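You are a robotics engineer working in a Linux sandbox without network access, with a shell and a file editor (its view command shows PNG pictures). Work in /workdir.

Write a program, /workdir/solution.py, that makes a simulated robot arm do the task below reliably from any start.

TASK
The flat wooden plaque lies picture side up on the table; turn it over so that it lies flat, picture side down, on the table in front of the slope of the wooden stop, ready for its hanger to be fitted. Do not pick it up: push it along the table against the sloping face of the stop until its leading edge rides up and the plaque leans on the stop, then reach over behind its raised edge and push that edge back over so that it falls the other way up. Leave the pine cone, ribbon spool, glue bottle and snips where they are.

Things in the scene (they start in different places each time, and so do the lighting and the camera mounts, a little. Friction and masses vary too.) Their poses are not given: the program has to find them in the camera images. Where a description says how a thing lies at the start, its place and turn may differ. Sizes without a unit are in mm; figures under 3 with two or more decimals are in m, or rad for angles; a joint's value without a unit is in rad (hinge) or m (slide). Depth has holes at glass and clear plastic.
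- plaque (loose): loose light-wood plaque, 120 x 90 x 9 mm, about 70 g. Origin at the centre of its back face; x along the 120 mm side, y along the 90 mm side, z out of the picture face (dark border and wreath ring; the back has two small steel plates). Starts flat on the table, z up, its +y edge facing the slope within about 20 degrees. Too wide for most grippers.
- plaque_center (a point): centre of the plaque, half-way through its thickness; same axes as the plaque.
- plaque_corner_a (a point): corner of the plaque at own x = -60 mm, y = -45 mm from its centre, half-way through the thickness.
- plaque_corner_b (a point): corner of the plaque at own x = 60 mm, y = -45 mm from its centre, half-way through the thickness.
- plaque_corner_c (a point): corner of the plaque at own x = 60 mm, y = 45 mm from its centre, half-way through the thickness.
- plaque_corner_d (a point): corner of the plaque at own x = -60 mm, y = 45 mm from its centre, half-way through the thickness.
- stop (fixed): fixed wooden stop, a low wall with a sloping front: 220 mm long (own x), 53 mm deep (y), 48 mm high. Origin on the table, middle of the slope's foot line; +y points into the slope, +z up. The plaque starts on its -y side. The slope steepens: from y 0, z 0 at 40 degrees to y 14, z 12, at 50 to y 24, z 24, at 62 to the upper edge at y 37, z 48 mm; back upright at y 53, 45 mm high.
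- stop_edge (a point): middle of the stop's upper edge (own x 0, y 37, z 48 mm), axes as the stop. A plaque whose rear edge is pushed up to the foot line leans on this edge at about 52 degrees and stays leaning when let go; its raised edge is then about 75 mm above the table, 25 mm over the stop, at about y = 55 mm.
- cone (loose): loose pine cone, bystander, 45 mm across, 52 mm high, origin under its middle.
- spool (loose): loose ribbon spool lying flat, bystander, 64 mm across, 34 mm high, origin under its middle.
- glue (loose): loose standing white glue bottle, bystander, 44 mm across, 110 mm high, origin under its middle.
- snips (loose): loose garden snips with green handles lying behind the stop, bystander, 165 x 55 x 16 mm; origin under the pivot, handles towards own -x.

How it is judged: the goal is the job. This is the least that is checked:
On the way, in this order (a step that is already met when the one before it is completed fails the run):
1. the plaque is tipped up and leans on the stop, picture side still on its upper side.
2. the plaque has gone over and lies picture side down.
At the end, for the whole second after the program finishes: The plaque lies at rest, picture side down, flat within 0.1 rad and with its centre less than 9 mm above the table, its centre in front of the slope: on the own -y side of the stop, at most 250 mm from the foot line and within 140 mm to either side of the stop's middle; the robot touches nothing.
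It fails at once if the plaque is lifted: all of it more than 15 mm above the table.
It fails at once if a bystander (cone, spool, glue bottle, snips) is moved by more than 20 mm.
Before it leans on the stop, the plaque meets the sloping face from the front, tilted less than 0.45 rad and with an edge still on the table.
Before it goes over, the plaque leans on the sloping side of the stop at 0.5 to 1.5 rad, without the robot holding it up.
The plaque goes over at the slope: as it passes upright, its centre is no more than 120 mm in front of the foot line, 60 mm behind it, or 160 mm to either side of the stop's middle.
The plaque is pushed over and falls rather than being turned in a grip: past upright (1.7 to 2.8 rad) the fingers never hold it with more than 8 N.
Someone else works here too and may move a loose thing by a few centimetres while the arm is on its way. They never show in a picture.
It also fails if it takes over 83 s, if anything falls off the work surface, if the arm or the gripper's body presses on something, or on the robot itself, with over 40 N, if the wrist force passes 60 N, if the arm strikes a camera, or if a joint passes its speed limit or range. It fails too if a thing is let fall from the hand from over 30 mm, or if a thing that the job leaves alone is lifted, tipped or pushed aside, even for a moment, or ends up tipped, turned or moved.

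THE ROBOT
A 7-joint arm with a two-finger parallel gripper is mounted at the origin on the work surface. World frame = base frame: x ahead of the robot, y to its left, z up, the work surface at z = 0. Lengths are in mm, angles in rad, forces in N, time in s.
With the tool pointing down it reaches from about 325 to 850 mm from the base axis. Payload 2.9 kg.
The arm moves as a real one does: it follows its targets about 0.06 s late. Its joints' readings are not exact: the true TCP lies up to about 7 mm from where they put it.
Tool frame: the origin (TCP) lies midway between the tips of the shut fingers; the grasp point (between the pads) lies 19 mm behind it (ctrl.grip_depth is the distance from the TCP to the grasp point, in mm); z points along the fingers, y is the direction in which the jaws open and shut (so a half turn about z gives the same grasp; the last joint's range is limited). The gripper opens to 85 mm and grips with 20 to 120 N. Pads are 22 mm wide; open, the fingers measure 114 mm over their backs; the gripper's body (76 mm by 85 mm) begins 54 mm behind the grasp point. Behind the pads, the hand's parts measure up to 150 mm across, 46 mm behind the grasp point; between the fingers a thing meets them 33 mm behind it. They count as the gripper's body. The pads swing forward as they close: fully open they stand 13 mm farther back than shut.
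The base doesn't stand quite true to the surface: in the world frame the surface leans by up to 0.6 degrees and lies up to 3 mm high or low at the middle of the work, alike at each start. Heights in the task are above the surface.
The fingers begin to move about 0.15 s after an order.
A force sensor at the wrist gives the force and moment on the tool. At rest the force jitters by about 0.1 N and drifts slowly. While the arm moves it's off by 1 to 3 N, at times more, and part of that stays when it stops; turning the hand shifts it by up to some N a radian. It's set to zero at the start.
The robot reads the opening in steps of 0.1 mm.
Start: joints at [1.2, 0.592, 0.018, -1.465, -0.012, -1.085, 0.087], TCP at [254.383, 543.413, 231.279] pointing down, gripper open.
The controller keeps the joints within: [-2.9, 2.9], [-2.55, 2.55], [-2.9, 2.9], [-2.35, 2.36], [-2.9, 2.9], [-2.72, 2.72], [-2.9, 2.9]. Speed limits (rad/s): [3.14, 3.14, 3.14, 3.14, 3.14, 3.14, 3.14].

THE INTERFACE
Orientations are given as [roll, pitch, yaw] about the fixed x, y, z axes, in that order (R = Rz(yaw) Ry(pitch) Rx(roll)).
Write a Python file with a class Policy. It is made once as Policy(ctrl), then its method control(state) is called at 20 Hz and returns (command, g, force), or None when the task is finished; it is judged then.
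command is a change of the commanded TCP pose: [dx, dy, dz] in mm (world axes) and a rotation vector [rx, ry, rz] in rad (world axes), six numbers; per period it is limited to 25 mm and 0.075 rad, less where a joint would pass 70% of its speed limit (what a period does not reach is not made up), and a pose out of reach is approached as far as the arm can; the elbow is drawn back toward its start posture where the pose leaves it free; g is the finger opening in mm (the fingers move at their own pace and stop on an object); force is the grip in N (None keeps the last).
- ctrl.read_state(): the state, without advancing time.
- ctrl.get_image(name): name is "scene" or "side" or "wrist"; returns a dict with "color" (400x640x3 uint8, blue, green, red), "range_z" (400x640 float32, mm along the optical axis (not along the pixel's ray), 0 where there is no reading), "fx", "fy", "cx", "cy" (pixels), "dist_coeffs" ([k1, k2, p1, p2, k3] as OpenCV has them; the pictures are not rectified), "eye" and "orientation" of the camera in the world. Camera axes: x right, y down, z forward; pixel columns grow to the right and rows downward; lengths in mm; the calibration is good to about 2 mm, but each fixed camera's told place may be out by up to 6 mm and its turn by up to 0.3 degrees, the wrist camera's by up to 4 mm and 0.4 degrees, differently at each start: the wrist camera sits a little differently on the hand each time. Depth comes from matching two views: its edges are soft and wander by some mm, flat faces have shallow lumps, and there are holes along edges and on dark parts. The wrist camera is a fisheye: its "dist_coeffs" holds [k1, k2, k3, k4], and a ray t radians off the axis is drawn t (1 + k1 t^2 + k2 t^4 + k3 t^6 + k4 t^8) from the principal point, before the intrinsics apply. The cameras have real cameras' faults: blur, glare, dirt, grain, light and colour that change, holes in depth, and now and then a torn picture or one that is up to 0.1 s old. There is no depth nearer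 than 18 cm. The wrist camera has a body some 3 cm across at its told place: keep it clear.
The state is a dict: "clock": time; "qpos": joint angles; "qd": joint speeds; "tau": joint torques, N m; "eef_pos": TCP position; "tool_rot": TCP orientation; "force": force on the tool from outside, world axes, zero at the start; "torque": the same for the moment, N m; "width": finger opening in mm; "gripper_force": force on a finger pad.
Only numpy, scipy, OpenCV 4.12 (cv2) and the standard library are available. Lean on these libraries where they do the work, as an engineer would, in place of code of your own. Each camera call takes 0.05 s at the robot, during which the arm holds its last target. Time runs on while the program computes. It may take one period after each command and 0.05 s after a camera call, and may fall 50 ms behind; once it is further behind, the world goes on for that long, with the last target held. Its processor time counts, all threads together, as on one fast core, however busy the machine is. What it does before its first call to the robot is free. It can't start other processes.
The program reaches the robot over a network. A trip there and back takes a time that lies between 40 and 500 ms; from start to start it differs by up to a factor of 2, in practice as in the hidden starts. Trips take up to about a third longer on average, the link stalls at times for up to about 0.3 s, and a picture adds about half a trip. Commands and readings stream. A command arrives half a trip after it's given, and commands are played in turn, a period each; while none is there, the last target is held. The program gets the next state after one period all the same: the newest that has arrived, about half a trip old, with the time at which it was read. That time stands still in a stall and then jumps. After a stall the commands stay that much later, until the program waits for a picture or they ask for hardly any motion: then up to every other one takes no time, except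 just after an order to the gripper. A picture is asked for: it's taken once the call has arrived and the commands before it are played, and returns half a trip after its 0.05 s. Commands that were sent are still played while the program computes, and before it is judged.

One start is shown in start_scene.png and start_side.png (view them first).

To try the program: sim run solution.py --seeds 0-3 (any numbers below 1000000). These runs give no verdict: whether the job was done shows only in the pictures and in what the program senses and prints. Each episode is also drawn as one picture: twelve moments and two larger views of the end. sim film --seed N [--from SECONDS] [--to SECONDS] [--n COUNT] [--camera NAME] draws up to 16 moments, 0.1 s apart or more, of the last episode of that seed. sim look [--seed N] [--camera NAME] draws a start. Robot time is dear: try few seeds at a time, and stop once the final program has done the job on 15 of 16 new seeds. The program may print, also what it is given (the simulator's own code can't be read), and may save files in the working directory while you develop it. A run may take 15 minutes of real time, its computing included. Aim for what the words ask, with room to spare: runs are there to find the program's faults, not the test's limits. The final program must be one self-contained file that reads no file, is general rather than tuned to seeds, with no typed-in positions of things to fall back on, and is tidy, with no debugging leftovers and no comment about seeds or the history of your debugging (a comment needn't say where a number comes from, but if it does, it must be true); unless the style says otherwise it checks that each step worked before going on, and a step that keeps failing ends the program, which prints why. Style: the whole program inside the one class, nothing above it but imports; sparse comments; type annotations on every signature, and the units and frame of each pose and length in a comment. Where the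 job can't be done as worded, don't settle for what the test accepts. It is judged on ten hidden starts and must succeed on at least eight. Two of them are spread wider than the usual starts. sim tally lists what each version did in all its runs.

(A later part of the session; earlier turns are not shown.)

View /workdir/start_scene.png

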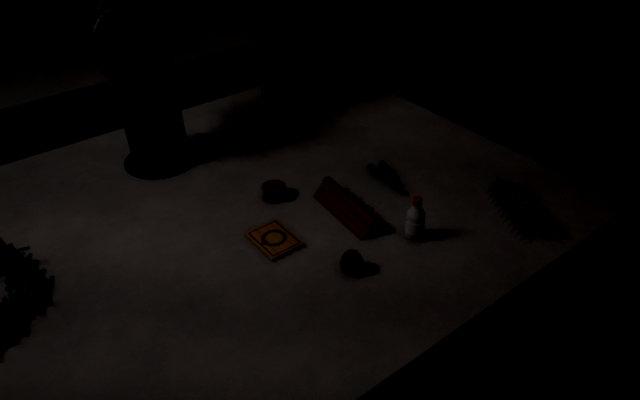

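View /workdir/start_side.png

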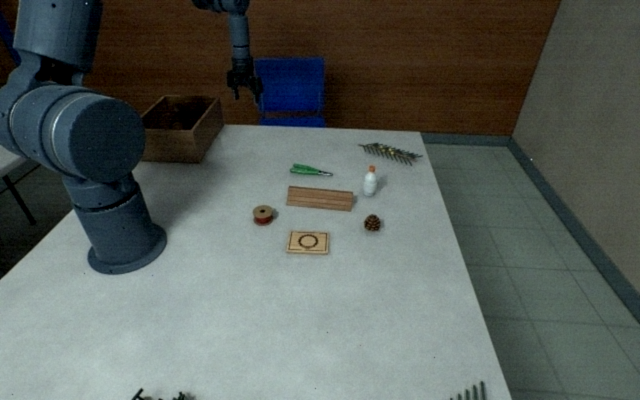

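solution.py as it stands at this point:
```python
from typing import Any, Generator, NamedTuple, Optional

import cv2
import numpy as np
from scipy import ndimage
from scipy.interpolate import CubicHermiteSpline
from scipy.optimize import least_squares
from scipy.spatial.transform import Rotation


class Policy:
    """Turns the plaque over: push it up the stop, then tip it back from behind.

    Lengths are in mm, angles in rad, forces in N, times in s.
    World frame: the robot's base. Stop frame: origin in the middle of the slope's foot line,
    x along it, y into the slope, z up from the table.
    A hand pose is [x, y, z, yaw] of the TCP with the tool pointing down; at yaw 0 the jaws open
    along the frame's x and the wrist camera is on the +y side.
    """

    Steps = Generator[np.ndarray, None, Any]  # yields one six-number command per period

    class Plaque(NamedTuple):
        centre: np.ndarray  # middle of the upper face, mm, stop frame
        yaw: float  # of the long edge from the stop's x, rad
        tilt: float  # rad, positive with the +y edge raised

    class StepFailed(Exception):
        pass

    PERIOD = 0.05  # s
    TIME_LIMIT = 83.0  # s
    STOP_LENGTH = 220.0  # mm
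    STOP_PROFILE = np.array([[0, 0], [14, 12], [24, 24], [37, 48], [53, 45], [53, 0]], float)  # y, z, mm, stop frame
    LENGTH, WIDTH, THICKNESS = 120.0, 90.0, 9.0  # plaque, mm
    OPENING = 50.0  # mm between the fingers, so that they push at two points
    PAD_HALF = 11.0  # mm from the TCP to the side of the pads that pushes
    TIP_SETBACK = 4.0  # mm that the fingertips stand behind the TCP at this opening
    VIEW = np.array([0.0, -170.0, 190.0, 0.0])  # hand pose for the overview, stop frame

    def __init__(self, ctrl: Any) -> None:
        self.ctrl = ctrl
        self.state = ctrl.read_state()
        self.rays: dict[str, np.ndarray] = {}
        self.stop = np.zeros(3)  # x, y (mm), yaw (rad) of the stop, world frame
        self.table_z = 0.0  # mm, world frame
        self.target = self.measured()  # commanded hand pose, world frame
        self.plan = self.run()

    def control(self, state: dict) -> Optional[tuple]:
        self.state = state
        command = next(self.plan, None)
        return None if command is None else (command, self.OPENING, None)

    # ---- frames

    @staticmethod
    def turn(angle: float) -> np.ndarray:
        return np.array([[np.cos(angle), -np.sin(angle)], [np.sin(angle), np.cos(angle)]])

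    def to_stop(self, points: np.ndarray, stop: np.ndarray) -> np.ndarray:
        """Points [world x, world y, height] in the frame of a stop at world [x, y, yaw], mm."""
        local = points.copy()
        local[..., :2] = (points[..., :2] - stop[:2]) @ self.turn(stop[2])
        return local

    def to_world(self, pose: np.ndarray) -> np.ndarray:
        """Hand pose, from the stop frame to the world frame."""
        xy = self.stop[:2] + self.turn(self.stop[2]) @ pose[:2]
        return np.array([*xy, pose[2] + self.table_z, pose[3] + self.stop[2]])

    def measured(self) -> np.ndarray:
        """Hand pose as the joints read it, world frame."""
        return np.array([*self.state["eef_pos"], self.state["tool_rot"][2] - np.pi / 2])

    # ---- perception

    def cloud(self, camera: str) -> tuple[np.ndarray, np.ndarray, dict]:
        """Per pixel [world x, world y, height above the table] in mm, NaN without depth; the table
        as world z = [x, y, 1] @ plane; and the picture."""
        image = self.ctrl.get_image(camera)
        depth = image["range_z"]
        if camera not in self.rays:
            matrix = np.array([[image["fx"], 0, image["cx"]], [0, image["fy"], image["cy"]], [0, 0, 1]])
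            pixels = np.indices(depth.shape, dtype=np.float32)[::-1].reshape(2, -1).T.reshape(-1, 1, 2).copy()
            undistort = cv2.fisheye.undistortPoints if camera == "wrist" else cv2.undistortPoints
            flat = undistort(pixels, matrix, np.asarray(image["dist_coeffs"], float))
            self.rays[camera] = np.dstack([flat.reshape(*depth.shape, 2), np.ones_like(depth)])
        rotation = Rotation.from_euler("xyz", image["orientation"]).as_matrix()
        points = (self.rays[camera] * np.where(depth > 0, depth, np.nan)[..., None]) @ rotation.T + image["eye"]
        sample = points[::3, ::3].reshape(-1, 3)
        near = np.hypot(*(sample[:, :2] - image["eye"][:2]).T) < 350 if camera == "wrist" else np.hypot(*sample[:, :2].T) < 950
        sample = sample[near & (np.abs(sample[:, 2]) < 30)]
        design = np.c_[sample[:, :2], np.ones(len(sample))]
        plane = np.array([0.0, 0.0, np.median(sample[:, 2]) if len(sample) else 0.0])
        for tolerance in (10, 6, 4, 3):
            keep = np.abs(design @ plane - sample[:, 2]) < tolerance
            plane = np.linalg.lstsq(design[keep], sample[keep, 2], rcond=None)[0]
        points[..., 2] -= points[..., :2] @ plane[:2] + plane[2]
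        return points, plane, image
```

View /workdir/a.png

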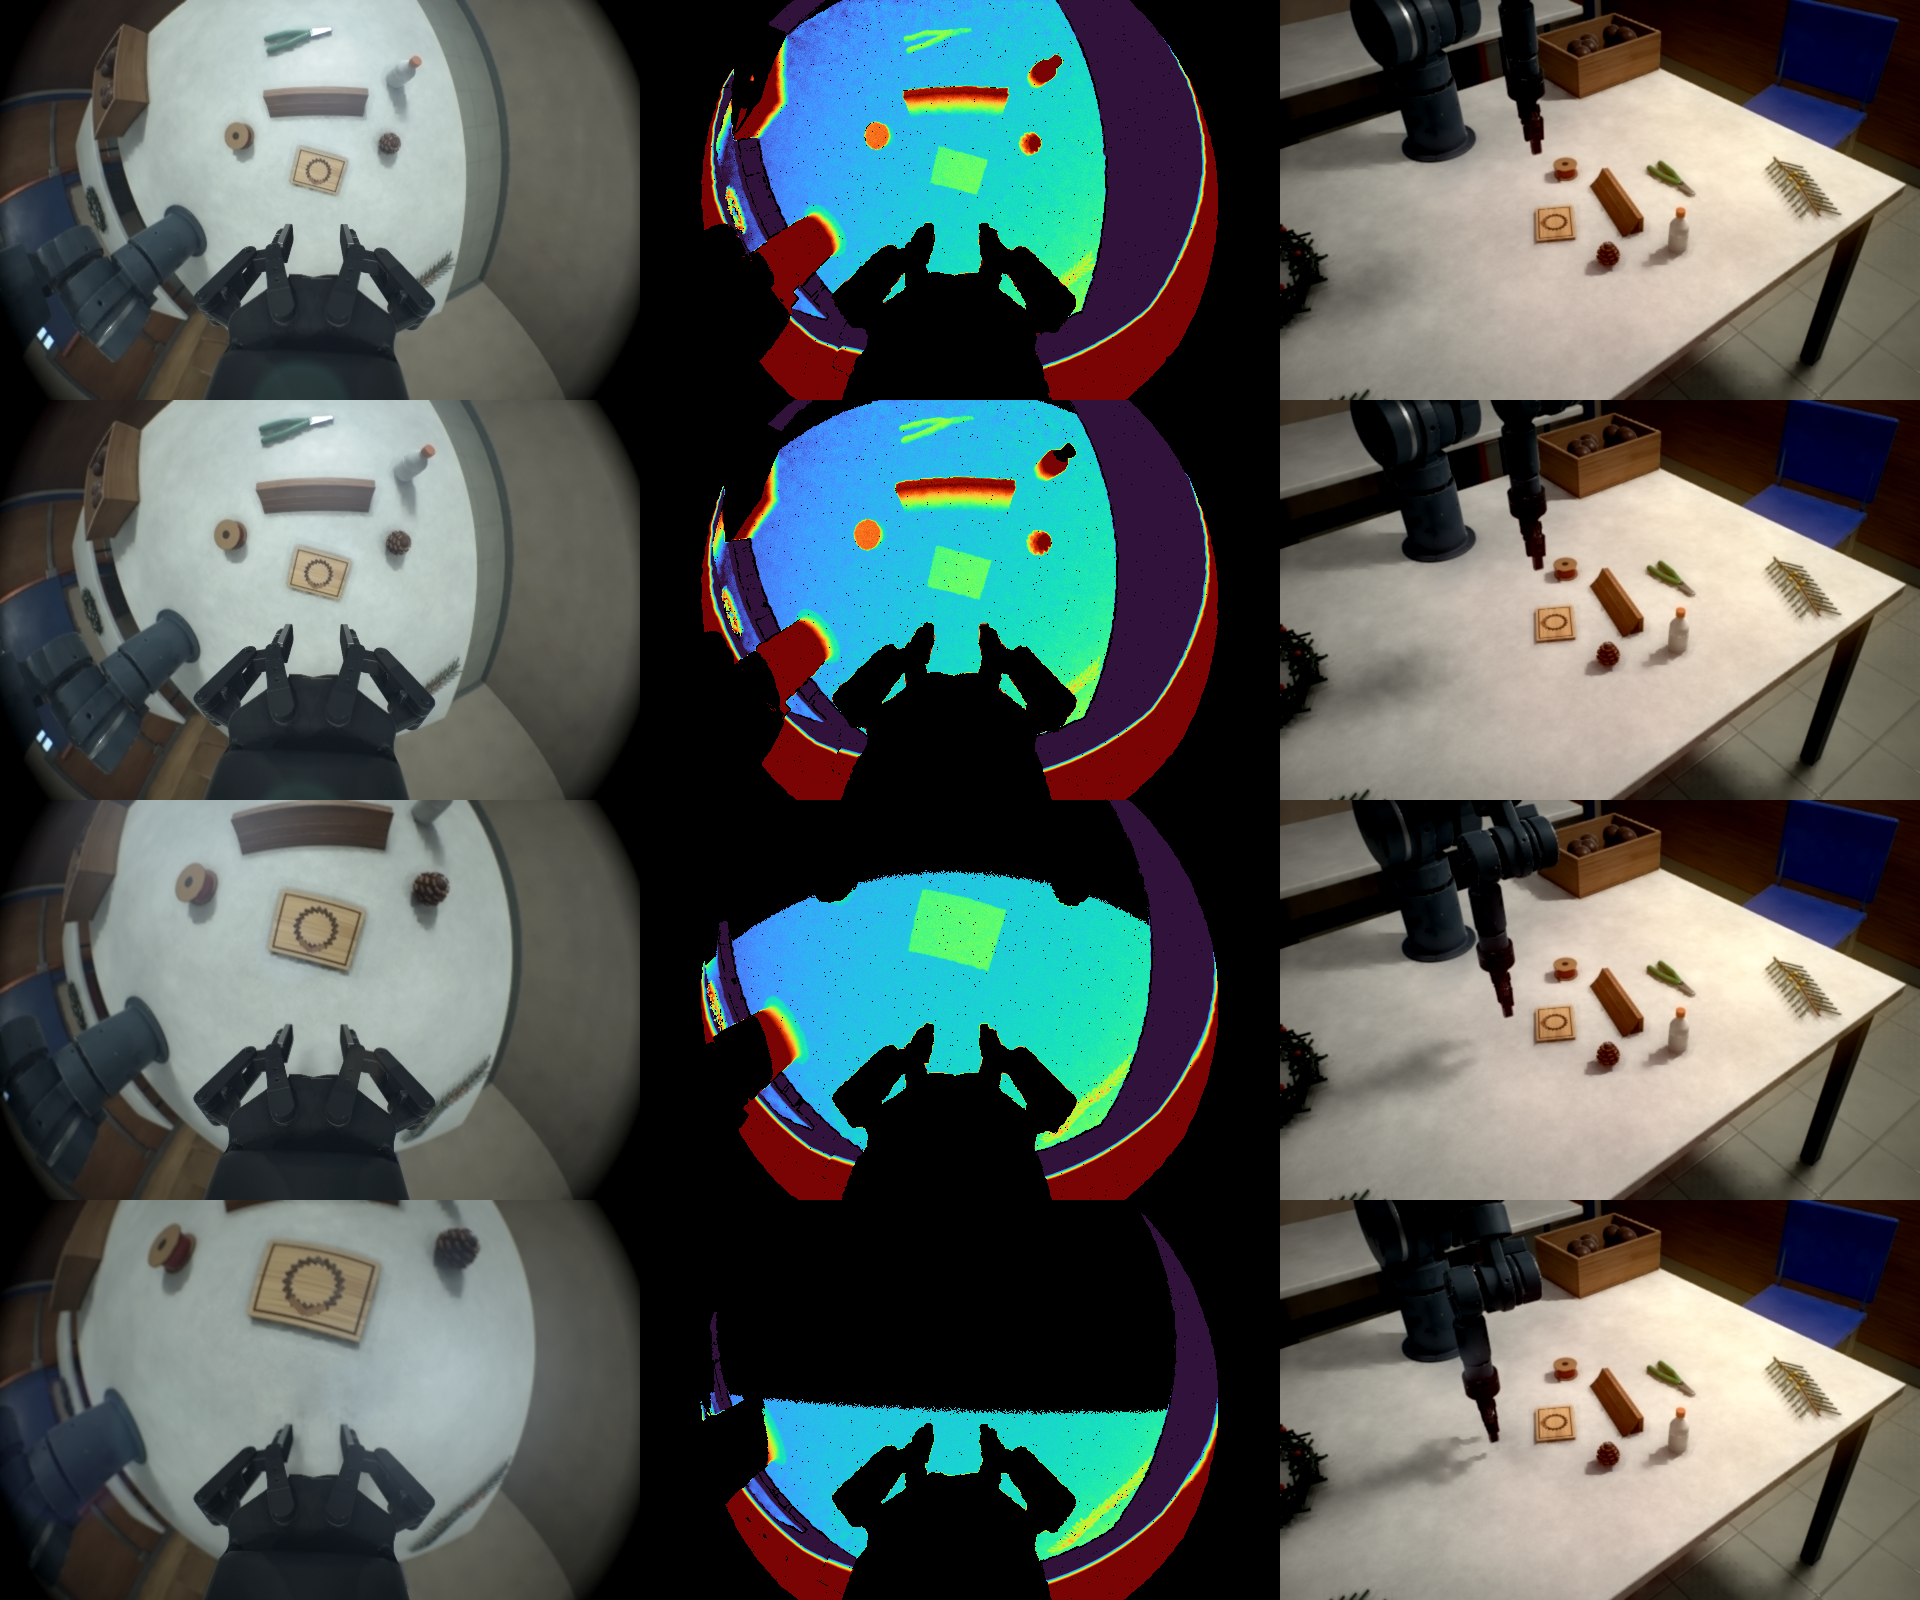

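```bash
cd /workdir; cat > solution.py <<'E'
from typing import Any, Generator, NamedTuple, Optional

import cv2
import numpy as np
from scipy import ndimage
from scipy.interpolate import CubicHermiteSpline
from scipy.optimize import least_squares
from scipy.spatial.transform import Rotation


class Policy:
    """Turns the plaque over: pushes it up the stop, then tips it back from behind.

    Lengths are in mm, angles in rad, forces in N, times in s.
    World frame: the robot's base. Stop frame: origin in the middle of the slope's foot line,
    x along it, y into the slope, z up from the table.
    A hand pose is [x, y, z, yaw] of the TCP with the tool pointing down; at yaw 0 the jaws open
    along the frame's x and the wrist camera is on the +y side.
    """

    Steps = Generator[np.ndarray, None, Any]  # yields one six-number command per period

    class Plaque(NamedTuple):
        centre: np.ndarray  # middle of the upper face, mm, stop frame
        yaw: float  # of the long edge from the stop's x, rad
        tilt: float  # rad from flat
        picture_up: bool

    class StepFailed(Exception):
        pass

    PERIOD = 0.05  # s
    STOP_LENGTH = 220.0  # mm
    STOP_PROFILE = np.array([[0, 0], [14, 12], [24, 24], [37, 48], [53, 45], [53, 0]], float)  # y, z; mm, stop frame
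    LENGTH, WIDTH, THICKNESS = 120.0, 90.0, 9.0  # plaque, mm
    LEAN = np.radians(52)  # tilt of the plaque with its rear edge at the foot line, rad
    OPENING = 50.0  # mm between the fingers, so that they push at two points
    PAD_HALF = 11.0  # mm from the TCP to the side of the pads that pushes
    TIP_SETBACK = 2.0  # mm that the fingertips stand behind the TCP at this opening
    TIP_GAP = 1.5  # mm between the fingertips and the table while pushing
    VIEW = np.array([0.0, -140.0, 190.0, 0.0])  # hand pose for the overview, stop frame
    HOVER = 105.0  # lowest TCP height at which the wrist camera has depth on a flat plaque, mm

    def __init__(self, ctrl: Any) -> None:
        self.ctrl = ctrl
        self.state = ctrl.read_state()
        self.rays: dict[str, np.ndarray] = {}
        self.stop = np.zeros(3)  # x, y (mm) and yaw (rad) of the stop, world frame
        self.table_z = 0.0  # mm, world frame
        self.target = self.measured()  # commanded hand pose, world frame
        self.plan = self.run()

    def control(self, state: dict) -> Optional[tuple]:
        self.state = state
        command = next(self.plan, None)
        return None if command is None else (command, self.OPENING, None)

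    # ---- the job

    def run(self) -> Steps:
        try:
            self.find_stop()
            yield from self.move(self.VIEW + [0, 0, 40, 0], 300)
            yield from self.settle()
            self.target = self.measured()
            self.refine_stop()
            yield from self.turn_over()
            print("done: the plaque lies picture side down in front of the stop")
        except self.StepFailed as reason:
            print(f"giving up: {reason}")
            yield from self.rise(self.VIEW[2])

    def turn_over(self) -> Steps:
        """Looks, does the step that the plaque's state calls for, and looks again."""
        tries = {"line up": 0, "push up the slope": 0, "tip over": 0}
        while True:
            plaque = self.find_plaque()
            if not plaque.picture_up and tries["tip over"]:
                if plaque.tilt > 0.1 or abs(plaque.centre[0]) > 140 or not -250 < plaque.centre[1] < 0:
                    raise self.StepFailed("the plaque went over but does not lie flat in front of the slope")
                return
            if plaque.tilt > 0.7:
                name, step = "tip over", self.tip_over
            elif plaque.centre[1] < -self.WIDTH:
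                name, step = "line up", self.line_up
            else:
                name, step = "push up the slope", self.push_up
            tries[name] += 1
            if tries[name] > 3:
                raise self.StepFailed(f"'{name}' keeps failing")
            if self.state["clock"] > 68:
                raise self.StepFailed(f"no time left to {name}")
            yield from step(plaque)
            yield from self.rise(self.HOVER)
            yield from self.move(self.VIEW, 200)
            yield from self.settle()

    def behind(self, plaque: Plaque, gap: float) -> np.ndarray:
        """Hand pose (stop frame, on the table) with the pads `gap` mm behind the plaque's rear edge."""
        back = self.WIDTH / 2 * np.cos(plaque.tilt) + self.PAD_HALF + gap
        return np.array([*(plaque.centre[:2] - self.turn(plaque.yaw) @ [0, back]), 0.0, plaque.yaw])

    def get_behind(self, plaque: Plaque) -> Steps:
        """Sets the fingertips down just above the table behind the plaque; returns the plaque as last seen."""
        for _ in range(4):
            pose = self.behind(plaque, 14)
            yield from self.move(pose + [0, 0, self.HOVER, 0], 200)
            yield from self.settle()
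            before, plaque = plaque, self.find_plaque()
            if np.linalg.norm(plaque.centre - before.centre) > 8 or abs(plaque.yaw - before.yaw) > 0.1:
                continue
            if (yield from self.touch_table(self.behind(plaque, 14))):
                return plaque
        raise self.StepFailed("cannot set the fingers down behind the plaque")

    def touch_table(self, pose: np.ndarray) -> Steps:
        """Feels for the table under a hand pose (stop frame) and takes its height from the touch."""
        yield from self.move(pose + [0, 0, 16, 0], 150)
        yield from self.settle()
        if not (yield from self.feel(np.array([0, 0, -1.0]), 28, 6)):
            return False
        self.table_z = self.state["eef_pos"][2] + self.TIP_SETBACK
        return True

    def line_up(self, plaque: Plaque) -> Steps:
        """Steers the flat plaque to just short of the foot line, square to it."""
        plaque = yield from self.get_behind(plaque)
        x, y = plaque.centre[:2]  # mm, stop frame
        end_y = -self.WIDTH / 2 - 12
        distance = max(end_y - y, 20.0)
        drift_x = x - np.tan(plaque.yaw) * distance / 2
        steer = distance**2 / 600  # sideways shift that keeps the curve gentle, mm
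        end_x = drift_x - np.clip(drift_x, -steer, steer)
        curve = CubicHermiteSpline([y, y + distance], [x, end_x], [-np.tan(plaque.yaw), 0])
        path = [self.behind(plaque, 14)]
        for along in np.linspace(y, y + distance, 20):
            centre = np.array([curve(along), along, 0])
            path.append(self.behind(plaque._replace(centre=centre, yaw=-np.arctan(curve(along, 1))), 0))
        path = np.array(path) + [0, 0, 3 - self.TIP_SETBACK, 0]
        yield from self.unload(path[0])
        yield from self.follow(path, 55)
        yield from self.move(path[-1] + [0, -10, 4, 0], 60)

    def push_up(self, plaque: Plaque) -> Steps:
        """Pushes the plaque up the slope until its rear edge meets the foot line."""
        plaque = yield from self.get_behind(plaque)
        start = self.behind(plaque, 14) + [0, 0, self.TIP_GAP - self.TIP_SETBACK, 0]
        end_y = -self.PAD_HALF - self.THICKNESS * np.sin(self.LEAN)  # of the TCP, mm, stop frame
        square = np.array([plaque.centre[0], start[1] + 35, start[2], 0])
        near = np.array([plaque.centre[0], end_y - 7, start[2], 0])
        yield from self.unload(start)
        yield from self.follow(np.array([start, square, near]), 35)
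        yield from self.feel(np.array([*self.turn(self.stop[2])[:, 1], 0]), 12, 6)
        yield from self.move(near + [0, -8, 0, 0], 15)
        yield from self.move(near + [0, -20, 10, 0], 60)

    def tip_over(self, plaque: Plaque) -> Steps:
        """Reaches behind the raised edge and carries it back along its arc about the lower edge."""
        up = np.array([np.cos(plaque.tilt), np.sin(plaque.tilt)])  # y, z of the stop frame
        foot = plaque.centre[1] - self.WIDTH / 2 * up[0] + self.THICKNESS * up[1]  # y, mm, stop frame
        edge_y = foot + self.WIDTH * up[0]
        x = plaque.centre[0]
        low = self.STOP_PROFILE[3, 1] + 4 - self.TIP_SETBACK  # TCP height that clears the stop, mm
        path = [[x, edge_y + self.PAD_HALF + 14, low, 0]]
        for angle in np.linspace(plaque.tilt, np.pi / 2, 10):
            # Rising a little faster than the edge keeps the lower edge from skidding away.
            rise = self.WIDTH * (np.sin(angle) - up[1] + 0.1 * (angle - plaque.tilt))
            path.append([x, foot + self.WIDTH * np.cos(angle) + self.PAD_HALF + 2, low + rise, 0])
        path.append([x, foot - 35 + self.PAD_HALF, path[-1][2], 0])
        path = np.array(path)
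        yield from self.move(path[0] + [0, 0, 60, 0], 200)
        yield from self.move(path[0], 80)
        yield from self.settle()
        yield from self.follow(path, 35)

    # ---- motion

    def command(self, pose: np.ndarray) -> np.ndarray:
        """The command that takes the target to a hand pose in the world frame."""
        change, self.target = pose - self.target, pose
        return np.array([*change[:3], 0.0, 0.0, change[3]])

    def follow(self, path: np.ndarray, speed: float) -> Steps:
        """Runs from the present target through hand poses (stop frame) at a mean speed in mm/s."""
        poses = np.array([self.target] + [self.to_world(pose) for pose in path])
        poses[:, 3] = np.unwrap(poses[:, 3])
        legs = np.diff(poses, axis=0)
        times = np.r_[0, np.cumsum(np.maximum(np.linalg.norm(legs[:, :3], axis=1) / speed, np.abs(legs[:, 3]) / 0.7))]
        count = max(int(times[-1] / self.PERIOD), 8)
        force = self.state["force"]
        for share in np.arange(1, count + 1) / count:
            if np.linalg.norm(self.state["force"] - force) > 25:
                raise self.StepFailed("the hand ran into something")
            now = times[-1] * share**2 * (3 - 2 * share)
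            yield self.command(np.array([np.interp(now, times, column) for column in poses.T]))

    def move(self, pose: np.ndarray, speed: float) -> Steps:
        yield from self.follow(pose[None], speed)

    def rise(self, height: float) -> Steps:
        """Goes straight up to at least a TCP height in mm above the table."""
        pose = np.r_[self.to_stop(self.target[:3], self.stop)[:2], height, self.target[3] - self.stop[2]]
        if self.target[2] - self.table_z < height:
            yield from self.move(pose, 180)

    def settle(self) -> Steps:
        """Waits until the readings show the arm at rest at its target."""
        still = 0
        for _ in range(30):
            yield np.zeros(6)
            there = np.linalg.norm(self.measured()[:3] - self.target[:3]) < 6
            still = still + 1 if there and np.abs(self.state["qd"]).max() < 0.05 else 0
            if still == 4:
                return

    def feel(self, direction: np.ndarray, distance: float, speed: float) -> Steps:
        """Creeps along a world direction for up to `distance` mm; returns whether it met resistance."""
        resistance, clock = [], None
        while distance > 0:
            if self.state["clock"] == clock:  # no fresh reading: hold
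                yield np.zeros(6)
                continue
            clock = self.state["clock"]
            resistance.append(-self.state["force"] @ direction)
            if resistance[-1] - np.median(resistance[-15:]) > 3.5:
                return True
            distance -= speed * self.PERIOD
            yield self.command(self.target + np.r_[direction * speed * self.PERIOD, 0])
        return False

    def unload(self, pose: np.ndarray) -> Steps:
        """Lifts off the table far enough to free the joints' stiction, then goes to a hand pose (stop frame)."""
        yield from self.move(pose + [0, 0, 5, 0], 40)
        yield from self.move(pose, 15)

    # ---- frames

    @staticmethod
    def turn(angle: float) -> np.ndarray:
        return np.array([[np.cos(angle), -np.sin(angle)], [np.sin(angle), np.cos(angle)]])

    def to_stop(self, points: np.ndarray, stop: np.ndarray) -> np.ndarray:
        """Points [world x, world y, height] in the frame of a stop at world [x, y, yaw], mm."""
        local = points.copy()
        local[..., :2] = (points[..., :2] - stop[:2]) @ self.turn(stop[2])
        return local

    def to_world(self, pose: np.ndarray) -> np.ndarray:
        """Hand pose, from the stop frame to the world frame."""
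        xy = self.stop[:2] + self.turn(self.stop[2]) @ pose[:2]
        return np.array([*xy, pose[2] + self.table_z, pose[3] + self.stop[2]])

    def measured(self) -> np.ndarray:
        """Hand pose as the joints read it, world frame."""
        return np.array([*self.state["eef_pos"], self.state["tool_rot"][2] - np.pi / 2])

    # ---- perception

    def cloud(self, camera: str) -> tuple[np.ndarray, np.ndarray, np.ndarray]:
        """Takes a picture. Returns per pixel [world x, world y, height above the table] in mm (NaN without
        depth), the table as world z = [x, y, 1] @ plane, and the grey picture."""
        image = self.ctrl.get_image(camera)
        depth = image["range_z"]
        if camera not in self.rays:
            matrix = np.array([[image["fx"], 0, image["cx"]], [0, image["fy"], image["cy"]], [0, 0, 1]])
            pixels = np.indices(depth.shape, dtype=np.float32)[::-1].reshape(2, -1).T.reshape(-1, 1, 2).copy()
            undistort = cv2.fisheye.undistortPoints if camera == "wrist" else cv2.undistortPoints
            flat = undistort(pixels, matrix, np.asarray(image["dist_coeffs"], float))
            self.rays[camera] = np.dstack([flat.reshape(*depth.shape, 2), np.ones_like(depth)])
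        rotation = Rotation.from_euler("xyz", image["orientation"]).as_matrix()
        points = (self.rays[camera] * np.where(depth > 0, depth, np.nan)[..., None]) @ rotation.T + image["eye"]
        sample = points[::3, ::3].reshape(-1, 3)
        middle, radius = (image["eye"][:2], 350) if camera == "wrist" else (np.zeros(2), 950)  # mm, world frame
        sample = sample[(np.hypot(*(sample[:, :2] - middle).T) < radius) & (np.abs(sample[:, 2]) < 30)]
        design = np.c_[sample[:, :2], np.ones(len(sample))]
        plane = np.array([0.0, 0.0, np.median(sample[:, 2]) if len(sample) else 0.0])
        for tolerance in (10, 6, 4, 3):
            keep = np.abs(design @ plane - sample[:, 2]) < tolerance
            plane = np.linalg.lstsq(design[keep], sample[keep, 2], rcond=None)[0]
        points[..., 2] -= points[..., :2] @ plane[:2] + plane[2]
        return points, plane, cv2.cvtColor(image["color"], cv2.COLOR_BGR2GRAY)

    @staticmethod
    def blobs(mask: np.ndarray, least: int) -> list[np.ndarray]:
        """Masks of the connected regions with at least `least` pixels."""
        labels, _ = ndimage.label(mask)
        return [labels == index for index in np.flatnonzero(np.bincount(labels.ravel()) >= least) if index]

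    def off_profile(self, local: np.ndarray) -> np.ndarray:
        """Distance in mm from points (stop frame) to the outline of the stop's cross-section."""
        sides = np.diff(self.STOP_PROFILE, axis=0)
        offsets = local[:, None, 1:] - self.STOP_PROFILE[:-1]
        shares = np.clip((offsets * sides).sum(-1) / (sides**2).sum(-1), 0, 1)
        return np.linalg.norm(offsets - shares[..., None] * sides, axis=-1).min(1)

    def fit_stop(self, points: np.ndarray, guess: np.ndarray) -> tuple[np.ndarray, float]:
        """Fits the stop to points on it. Returns its world [x, y, yaw] and the mean misfit in mm."""
        points = points[:: 1 + len(points) // 800]

        def pose(shift: np.ndarray) -> np.ndarray:
            return np.r_[guess[:2] + self.turn(guess[2])[:, 1] * shift[0], guess[2] + shift[1] / 100]

        fit = least_squares(lambda shift: self.off_profile(self.to_stop(points, pose(shift))), [0.0, 0.0],
                            loss="soft_l1", f_scale=1.5, xtol=1e-3, ftol=1e-4)
        stop = pose(fit.x)
        stop[:2] += self.turn(stop[2])[:, 0] * np.percentile(self.to_stop(points, stop)[:, 0], [2, 98]).mean()
        return stop, float(fit.fun.mean())

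    def find_stop(self) -> None:
        """Finds the stop with a fixed camera: the long low thing whose cross-section fits."""
        for camera in ("side", "scene") * 2:
            points, _, _ = self.cloud(camera)
            reachable = np.hypot(points[..., 0], points[..., 1]) < 950
            fits = []
            for blob in self.blobs(reachable & (points[..., 2] > 14), 250):
                found = points[blob]
                middle = found.mean(0)
                axis = np.linalg.eigh(np.cov(found[:, :2].T))[1][:, 1]
                length = np.ptp(np.percentile((found - middle)[:, :2] @ axis, [1, 99]))
                if abs(length - self.STOP_LENGTH) > 35 or not 35 < np.percentile(found[:, 2], 95) < 58:
                    continue
                for yaw in np.arctan2(axis[1], axis[0]) + np.array([0, np.pi]):
                    fits.append(self.fit_stop(found, np.r_[middle[:2] - self.turn(yaw) @ [0, 28], yaw]))
            stop, misfit = min(fits, key=lambda fit: fit[1], default=(None, np.inf))
            if misfit < 4:
                self.stop = np.r_[stop[:2], (stop[2] + np.pi) % (2 * np.pi) - np.pi]
                return
        raise self.StepFailed("cannot find the stop")

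    def refine_stop(self) -> None:
        """Measures the stop and the table's height from close by with the wrist camera."""
        for _ in range(3):
            points, plane, _ = self.cloud("wrist")
            x, y, z = np.moveaxis(self.to_stop(points, self.stop), -1, 0)
            near = (np.abs(x) < self.STOP_LENGTH / 2 + 25) & (y > -20) & (y < 75) & (z > 12) & (z < 55)
            blobs = self.blobs(near, 400)
            if blobs:
                stop, misfit = self.fit_stop(points[max(blobs, key=np.count_nonzero)], self.stop)
                if misfit < 2:
                    self.stop = stop
                    self.table_z = float(np.r_[self.to_world(self.VIEW)[:2], 1] @ plane)
                    return
        raise self.StepFailed("the wrist camera does not confirm the stop")

    def find_plaque(self) -> Plaque:
        """Finds the plaque, flat or leaning, with the wrist camera."""
        for _ in range(4):
            points, _, grey = self.cloud("wrist")
            local = self.to_stop(points, self.stop)
            x, y, z = np.moveaxis(local, -1, 0)
            raised = (np.abs(x) < 250) & (y > -420) & (y < 75) & (z > self.THICKNESS / 2) & (z < 100)
            over_stop = raised & (np.abs(x) < self.STOP_LENGTH / 2 + 8)
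            raised[over_stop] = self.off_profile(local[over_stop]) > self.THICKNESS / 2
            for blob in self.blobs(raised, 500):
                plaque = self.fit_plaque(local[blob], grey[blob])
                if plaque is not None:
                    return plaque
        raise self.StepFailed("cannot find the plaque")

    def fit_plaque(self, points: np.ndarray, grey: np.ndarray) -> Optional[Plaque]:
        """The plaque, if these points (mm, stop frame) are mostly a flat rectangle of its size."""
        keep = np.ones(len(points), bool)
        for tolerance in (8, 5, 3, 2.5):
            middle = points[keep].mean(0)
            normal = np.linalg.eigh(np.cov(points[keep].T))[1][:, 0]
            keep = np.abs((points - middle) @ normal) < tolerance
            if keep.mean() < 0.5:
                return None
        normal *= np.sign(normal[2])
        axes = Rotation.align_vectors([normal], [[0, 0, 1]])[0].as_matrix()[:, :2]
        flat = (points[keep] - middle) @ axes
        centre, size, degrees = cv2.minAreaRect(flat.astype(np.float32))
        if abs(max(size) - self.LENGTH) > 12 or abs(min(size) - self.WIDTH) > 12:
            return None
        long_edge = axes @ self.turn(np.radians(degrees))[:, np.argmax(size)]
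        radius, grey = np.linalg.norm(flat - centre, axis=1), grey[keep]
        wreath = np.percentile(grey[np.abs(radius - 27) < 4], 35) < 0.85 * np.median(grey[radius < 18])
        return self.Plaque(middle + axes @ centre, float(np.arctan(long_edge[1] / long_edge[0])),
                           float(np.arccos(normal[2])), bool(wreath))
E
cat > dbg.py <<'E'

import pickle,os
Base=Policy
class Rec:
    def __init__(s,c): s.c=c;s.ims=[]
    def read_state(s): return s.c.read_state()
    def get_image(s,n):
        im=s.c.get_image(n);s.ims.append((n,s.p.state['clock'],s.p.stop.copy(),im));return im
class Policy(Base):
    def __init__(s,c):
        s.rec=Rec(c);s.rec.p=s;s.log=[];super().__init__(s.rec)
    def loc(s,p): return np.r_[s.to_stop(p[:3],s.stop)[:2],p[2]-s.table_z,p[3]-s.stop[2]]
    def control(s,st):
        r=super().control(st)
        s.log.append(np.r_[st['clock'],s.loc(s.target),s.loc(s.measured()),s.turn(s.stop[2]).T@st['force'][:2],st['force'][2],s.table_z,st['width']])
        if r is None:
            i=0
            while os.path.exists(f'data/r{i}.pkl'): i+=1
            print('log',i);pickle.dump((np.array(s.log),s.rec.ims),open(f'data/r{i}.pkl','wb'))
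        return r
    def say(s,*a): print('%.1f'%s.state['clock'],*a)
    def fit_stop(s,*a):
        r=super().fit_stop(*a);s.say('stop',r[0].round(3),round(r[1],2));return r
    def find_plaque(s,*a):
        p=super().find_plaque(*a);s.say('plaque',p.centre.round(1),'yaw %.1f tilt %.1f'%(np.degrees(p.yaw),np.degrees(p.tilt)),p.picture_up);return p
    def feel(s,*a):
        r=yield from super().feel(*a);s.say('feel',r,s.loc(s.measured()).round(1));return r
E
cat > pl.py <<'E'
import sys,pickle,numpy as np,cv2
def plot(L,t0,t1):
    W=1800;H=230;t=L[:,0];out=[]
    for name,ys,lo,hi in(('y',[L[:,2],L[:,6]],-260,100),('z',[L[:,3],L[:,7]],-6,10),('z',[L[:,3],L[:,7]],0,120),('F',[L[:,9],L[:,10],L[:,11]],-20,20)):
        im=np.full((H,W,3),255,'u1');X=lambda t:(t-t0)/(t1-t0)*W;Y=lambda y:H-(np.clip(y,lo-50,hi+50)-lo)/(hi-lo)*H
        for g in np.linspace(lo,hi,9):
            cv2.line(im,(0,int(Y(g))),(W,int(Y(g))),(220,)*3);cv2.putText(im,'%s %g'%(name,g),(0,int(Y(g))),0,.4,(0,0,0))
        for g in range(int(t0),int(t1)+1):
            cv2.line(im,(int(X(g)),0),(int(X(g)),H),(220,)*3);cv2.putText(im,str(g),(int(X(g)),H-3),0,.4,(0,0,0))
        for y,c in zip(ys,[(0,0,255),(0,150,0),(255,0,0)]): cv2.polylines(im,[np.c_[X(t),Y(y)].astype('i4')],False,c,1,cv2.LINE_AA)
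        out.append(im)
    return np.vstack(out)
o=[]
for a in sys.argv[1:]:
    L,_=pickle.load(open(f'data/r{a}.pkl','rb'));o.append(plot(L,4,L[-1,0]))
cv2.imwrite('a.png',np.vstack(o))
E
cat solution.py dbg.py > t.py; sim run t.py --seeds 0-1
```

```text
seed 0: stopped at 24.69 s: the program stopped with an error, or used up its computing time (24.69 s)
  peaks (forces smoothed over 0.04 s; joint_speed as a share of its limit): {'wrist_N': 34.8, 'joint_speed': 0.33}
  printed:
    Traceback (most recent call last):
      File "/workdir/t.py", line 67, in run
        yield from self.turn_over()
      File "/workdir/t.py", line 93, in turn_over
        yield from step(plaque)
      File "/workdir/t.py", line 154, in push_up
        yield from self.move(near + [0, -8, 0, 0], 15)
      File "/workdir/t.py", line 198, in move
        yield from self.follow(pose[None], speed)
      File "/workdir/t.py", line 193, in follow
        raise self.StepFailed("the hand ran into something")
    program.Policy.StepFailed: the hand ran into something
    
    During handling of the above exception, another exception occurred:
    
    Traceback (most recent call last):
      File "/workdir/t.py", line 393, in control
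        r=super().control(st)
      File "/workdir/t.py", line 55, in control
        command = next(self.plan, None)
      File "/workdir/t.py", line 71, in run
        yield from self.rise(self.VIEW[2])
      File "/workdir/t.py", line 204, in rise
        yield from self.move(pose, 180)
      File "/workdir/t.py", line 198, in move
        yield from self.follow(pose[None], speed)
      File "/workdir/t.py", line 193, in follow
        raise self.StepFailed("the hand ran into something")
    program.Policy.StepFailed: the hand ran into something
    0.0 stop [610.422 215.141   2.793] 5.13
    0.0 stop [583.641 141.219   5.936] 3.64
    2.5 stop [ 5.88653e+02  1.40846e+02 -3.27000e-01] 1.01
    2.5 plaque [  16.  -120.3    9. ] yaw 8.1 tilt 0.1 True
    4.0 plaque [  16.5 -120.1    9.1] yaw 8.1 tilt 0.1 True
    8.4 feel True [ 2.710e+01 -1.898e+02 -3.900e+00  1.000e-01]
    12.4 plaque [  3.7 -57.1   9.1] yaw 1.5 tilt 0.1 True
    13.7 plaque [  4.5 -56.6   9.1] yaw 1.2 tilt 0.1 True
    17.9 feel True [   6.7 -126.5   -2.5    0. ]
    23.6 feel False [  5.1 -14.   -1.6   0. ]
    giving up: the hand ran into something
seed 1: stopped at 25.12 s: the program stopped with an error, or used up its computing time (25.12 s)
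  peaks (forces smoothed over 0.04 s; joint_speed as a share of its limit): {'wrist_N': 44.47, 'joint_speed': 0.46}
  printed:
    Traceback (most recent call last):
      File "/workdir/t.py", line 67, in run
        yield from self.turn_over()
      File "/workdir/t.py", line 93, in turn_over
        yield from step(plaque)
      File "/workdir/t.py", line 154, in push_up
        yield from self.move(near + [0, -8, 0, 0], 15)
      File "/workdir/t.py", line 198, in move
        yield from self.follow(pose[None], speed)
      File "/workdir/t.py", line 193, in follow
        raise self.StepFailed("the hand ran into something")
    program.Policy.StepFailed: the hand ran into something
    
    During handling of the above exception, another exception occurred:
    
    Traceback (most recent call last):
      File "/workdir/t.py", line 393, in control
        r=super().control(st)
      File "/workdir/t.py", line 55, in control
        command = next(self.plan, None)
      File "/workdir/t.py", line 71, in run
        yield from self.rise(self.VIEW[2])
      File "/workdir/t.py", line 204, in rise
        yield from self.move(pose, 180)
      File "/workdir/t.py", line 198, in move
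        yield from self.follow(pose[None], speed)
      File "/workdir/t.py", line 193, in follow
        raise self.StepFailed("the hand ran into something")
    program.Policy.StepFailed: the hand ran into something
    0.0 stop [528.169 207.027  -2.814] 4.95
    0.0 stop [5.53498e+02 1.32413e+02 3.26000e-01] 3.34
    2.6 stop [5.50973e+02 1.29513e+02 3.25000e-01] 1.05
    2.6 plaque [  -8.3 -150.7    9.1] yaw -3.0 tilt 0.1 True
    4.2 plaque [  -9.1 -150.4    9.1] yaw -3.2 tilt 0.0 True
    8.3 feel True [-1.210e+01 -2.201e+02 -1.700e+00 -1.000e-01]
    12.8 plaque [ -1.7 -64.    9. ] yaw -0.1 tilt 0.0 True
    13.9 plaque [ -1.6 -63.6   9.1] yaw 0.0 tilt 0.0 True
    18.1 feel True [  -1.2 -133.8   -2.8    0. ]
    24.0 feel False [  1.6 -19.4  -3.2   0. ]
    giving up: the hand ran into something
seed 0 drawn, picture: /workdir/pics/film_10_0.png
seed 1 drawn, picture: /workdir/pics/film_10_1.png
2 run
```

```bash
cd /workdir; sim film --seed 1 --from 19.5 --to 25 --n 12 --camera scene
```

View /workdir/pics/film_10_1.png

```text
picture: /workdir/pics/part_0_1.png
```

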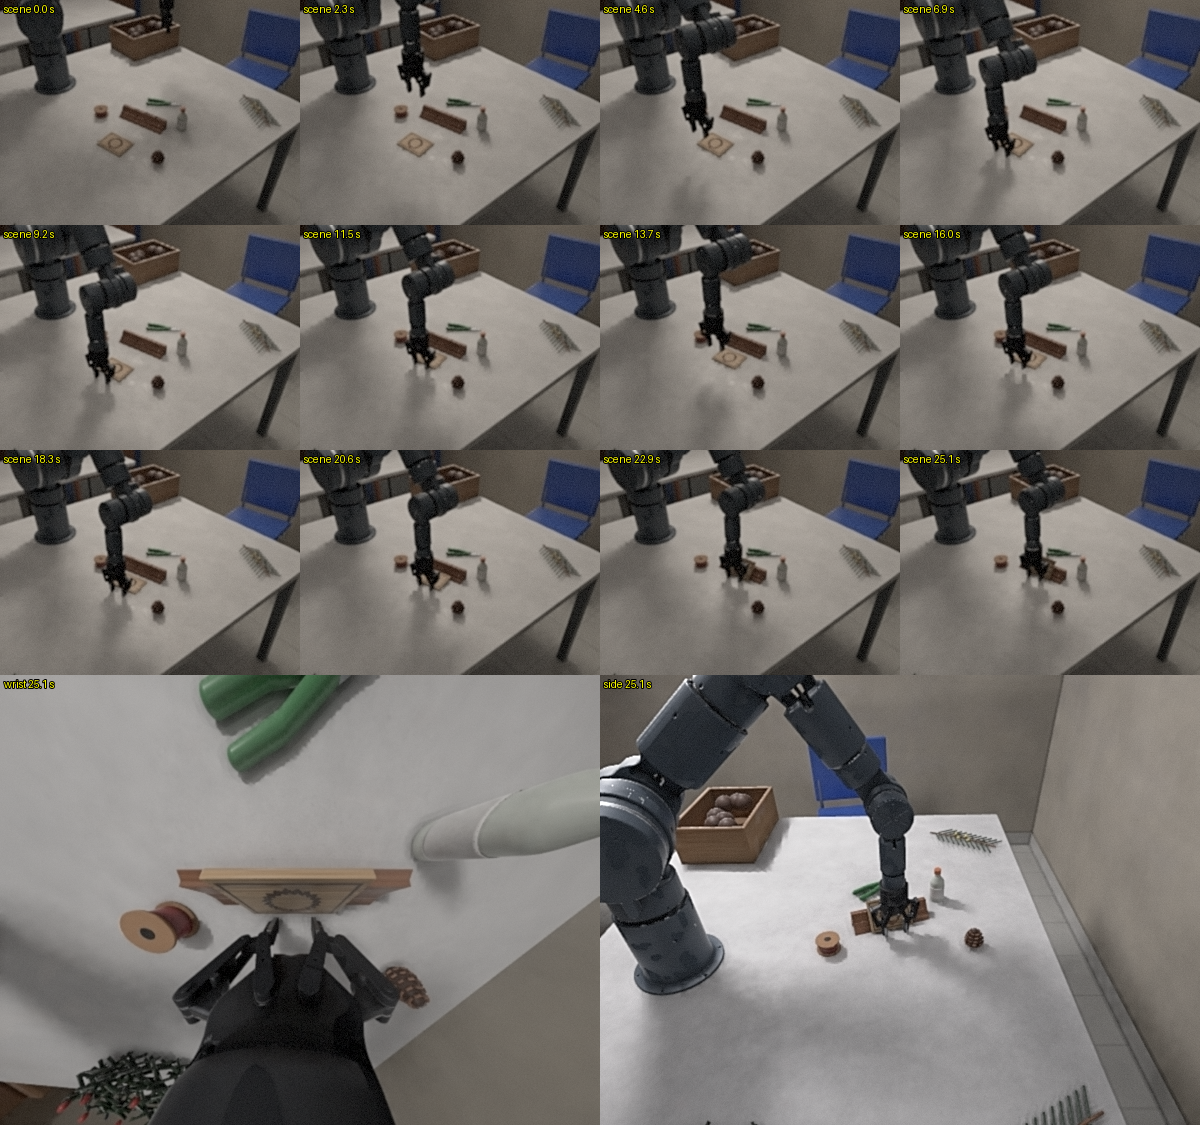

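```bash
cd /workdir; python3 - <<'E'
s=open('dbg.py').read()
s=s.replace("        r=super().control(st)\n","        try: r=super().control(st)\n        except Exception as e:\n            import traceback;traceback.print_exc();r=None\n")
s=s.replace("import pickle,os","import pickle,os\nnp.set_printoptions(suppress=True)")
open('dbg.py','w').write(s)
E
cat solution.py dbg.py > t.py; sim run t.py --seeds 1 | tail -12; python3 pl.py 0; python3 -c "
import pickle,numpy as np
np.set_printoptions(suppress=True,linewidth=200)
L,_=pickle.load(open('data/r0.pkl','rb'));print(L[L[:,0]>19][::2,[0,2,3,6,7,9,10,11,13]].round(1))"
```

View /workdir/a.png

```text
    2.6 stop [550.973 129.513   0.325] 1.05
    2.6 plaque [  -8.3 -150.7    9.1] yaw -3.0 tilt 0.1 True
    4.2 plaque [  -9.1 -150.4    9.1] yaw -3.2 tilt 0.0 True
    8.3 feel True [ -12.1 -220.1   -1.7   -0.1]
    12.8 plaque [ -1.7 -64.    9. ] yaw -0.1 tilt 0.0 True
    13.9 plaque [ -1.6 -63.6   9.1] yaw 0.0 tilt 0.0 True
    18.1 feel True [  -1.2 -133.8   -2.8    0. ]
    24.0 feel False [  1.6 -19.4  -3.2   0. ]
    giving up: the hand ran into something
    log 0
seed 1 drawn, picture: /workdir/pics/film_11_1.png
1 run
[[  19.  -132.9   -0.5 -133.9   -2.1   -2.     4.2   10.8   50. ]
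 [  19.1 -131.6   -0.5 -133.9   -2.1   -2.3    4.    10.8   50. ]
 [  19.2 -129.8   -0.5 -133.8   -2.1   -2.     2.6   10.9   50. ]
 [  19.3 -127.4   -0.5 -133.8   -2.    -1.    -1.3    6.1   50. ]
 [  19.4 -124.6   -0.5 -132.3   -2.     1.3   -1.     3.1   50. ]
 [  19.5 -121.3   -0.5 -129.5   -2.1    0.5   -0.7    4.    50. ]
 [  19.6 -117.7   -0.5 -126.4   -2.1    0.2   -0.9    4.3   50. ]
 [  19.7 -113.6   -0.5 -123.8   -2.2    2.8   -3.5    7.8   50. ]
 [  19.8 -109.3   -0.5 -121.9   -2.2    3.6   -7.4   11.4   50. ]
 [  19.9 -104.7   -0.5 -119.2   -2.3    2.8   -9.8   15.4   50. ]
 [  20.   -99.9   -0.5 -116.4   -2.3    2.4  -12.3   18.6   50. ]
 [  20.1  -94.9   -0.5 -113.4   -2.4    2.2  -15.    22.4   50. ]
 [  20.2  -89.8   -0.5 -109.3   -2.4    2.4  -14.2   21.9   50. ]
 [  20.3  -84.6   -0.5 -103.3   -2.5    2.   -14.2   20.1   50. ]
 [  20.4  -79.4   -0.5  -98.1   -2.5    2.7  -13.7   19.6   50. ]
 [  20.5  -74.1   -0.5  -93.1   -2.6    2.4  -14.7   19.8   50. ]
 [  20.6  -68.9   -0.5  -87.8   -2.6    1.3  -15.3   18.9   50. ]
 [  20.7  -63.8   -0.5  -82.5   -2.6    1.7  -16.5   18.3   50. ]
 [  20.8  -58.8   -0.5  -77.1   -2.7    1.7  -14.8   19.1   50. ]
 [  20.9  -54.    -0.5  -71.7   -2.7    1.2  -14.3   18.7   50. ]
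 [  21.   -49.4   -0.5  -67.7   -2.8    2.9  -15.6   17.2   50. ]
 [  21.1  -45.1   -0.5  -61.8   -2.8    2.   -13.9   18.9   50. ]
 [  21.2  -41.1   -0.5  -56.9   -2.9    1.5  -13.5   18.2   50. ]
 [  21.3  -37.4   -0.5  -52.2   -2.9    1.4  -13.3   18.5   50. ]
 [  21.4  -34.1   -0.5  -47.9   -2.9    2.2  -12.2   19.2   50. ]
 [  21.5  -31.3   -0.5  -43.9   -3.     1.7  -11.8   18.3   50. ]
 [  21.6  -28.9   -0.5  -40.4   -3.     1.5  -12.    18.5   50. ]
 [  21.7  -27.1   -0.5  -37.3   -3.     1.9  -11.9   19.2   50. ]
 [  21.8  -25.8   -0.5  -34.7   -3.1    2.5  -11.6   19.    50. ]
 [  21.9  -25.2   -0.5  -32.6   -3.1    1.5  -11.8   18.4   50. ]
 [  22.   -24.8   -0.5  -31.3   -3.1    2.2  -12.1   17.4   50. ]
 [  22.1  -24.2   -0.5  -30.5   -3.1    2.6  -13.2   17.2   50. ]
 [  22.2  -23.6   -0.5  -30.5   -3.1    2.8  -11.8   18.3   50. ]
 [  22.3  -23.    -0.5  -29.7   -3.1    2.6  -11.7   18.2   50. ]
 [  22.4  -22.4   -0.5  -29.    -3.1    2.4  -12.1   17.2   50. ]
 [  22.5  -21.8   -0.5  -28.4   -3.1    2.2  -11.8   17.6   50. ]
 [  22.6  -21.2   -0.5  -27.8   -3.1    3.   -11.3   17.7   50. ]
 [  22.7  -20.6   -0.5  -27.1   -3.1    2.4  -12.3   16.7   50. ]
 [  22.8  -20.    -0.5  -26.5   -3.1    3.3  -10.7   16.9   50. ]
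 [  22.9  -19.4   -0.5  -25.9   -3.1    3.2  -10.9   17.2   50. ]
 [  23.   -18.8   -0.5  -25.3   -3.1    3.4  -12.4   16.2   50. ]
 [  23.1  -18.2   -0.5  -24.6   -3.1    2.9  -10.6   16.5   50. ]
 [  23.2  -17.6   -0.5  -24.    -3.1    3.7  -11.    16.6   50. ]
 [  23.3  -17.    -0.5  -23.8   -3.1    1.3  -12.7   17.3   50. ]
 [  23.4  -16.4   -0.5  -23.1   -3.1    1.8  -12.1   18.2   50. ]
 [  23.5  -15.8   -0.5  -22.6   -3.1    2.6  -11.7   17.6   50. ]
 [  23.6  -15.2   -0.5  -21.8   -3.2    2.1  -11.3   18.1   50. ]
 [  23.7  -14.6   -0.5  -21.2   -3.2    1.8  -12.1   16.8   50. ]
 [  23.8  -14.    -0.5  -20.6   -3.2    2.6  -12.8   16.5   50. ]
 [  23.9  -13.4   -0.5  -20.    -3.2    2.1  -11.2   17.    50. ]
 [  24.   -13.2   -0.5  -19.4   -3.2    2.7  -11.8   15.6   50. ]
 [  24.1  -13.8   -0.5  -18.6   -3.2    2.7  -10.5   16.5   50. ]
 [  24.2  -15.    -0.5  -18.1   -3.2    2.5  -11.4   16.5   50. ]
 [  24.3  -16.7   -0.5  -18.1   -3.2    2.5  -10.6   16.3   50. ]
 [  24.4  -18.6   -0.5  -18.1   -3.2    2.8   -9.8   16.7   50. ]
 [  24.5  -20.8   -0.5  -18.1   -3.2    2.8   -9.8   16.4   50. ]
 [  24.6  -23.1   -0.5  -18.1   -3.2    2.6   -8.6   17.6   50. ]
 [  24.7  -25.4   -0.5  -18.2   -3.2    2.2    2.6   23.5   50. ]
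 [  24.8  -26.5    0.8  -18.4   -3.2    1.6   13.6   29.8   50. ]
 [  24.9  -26.5   10.1  -18.6   -3.2    1.    23.9   35.2   50. ]
 [  25.   -26.5   26.8  -18.7   -3.2    0.6   26.2   34.    50. ]]
```

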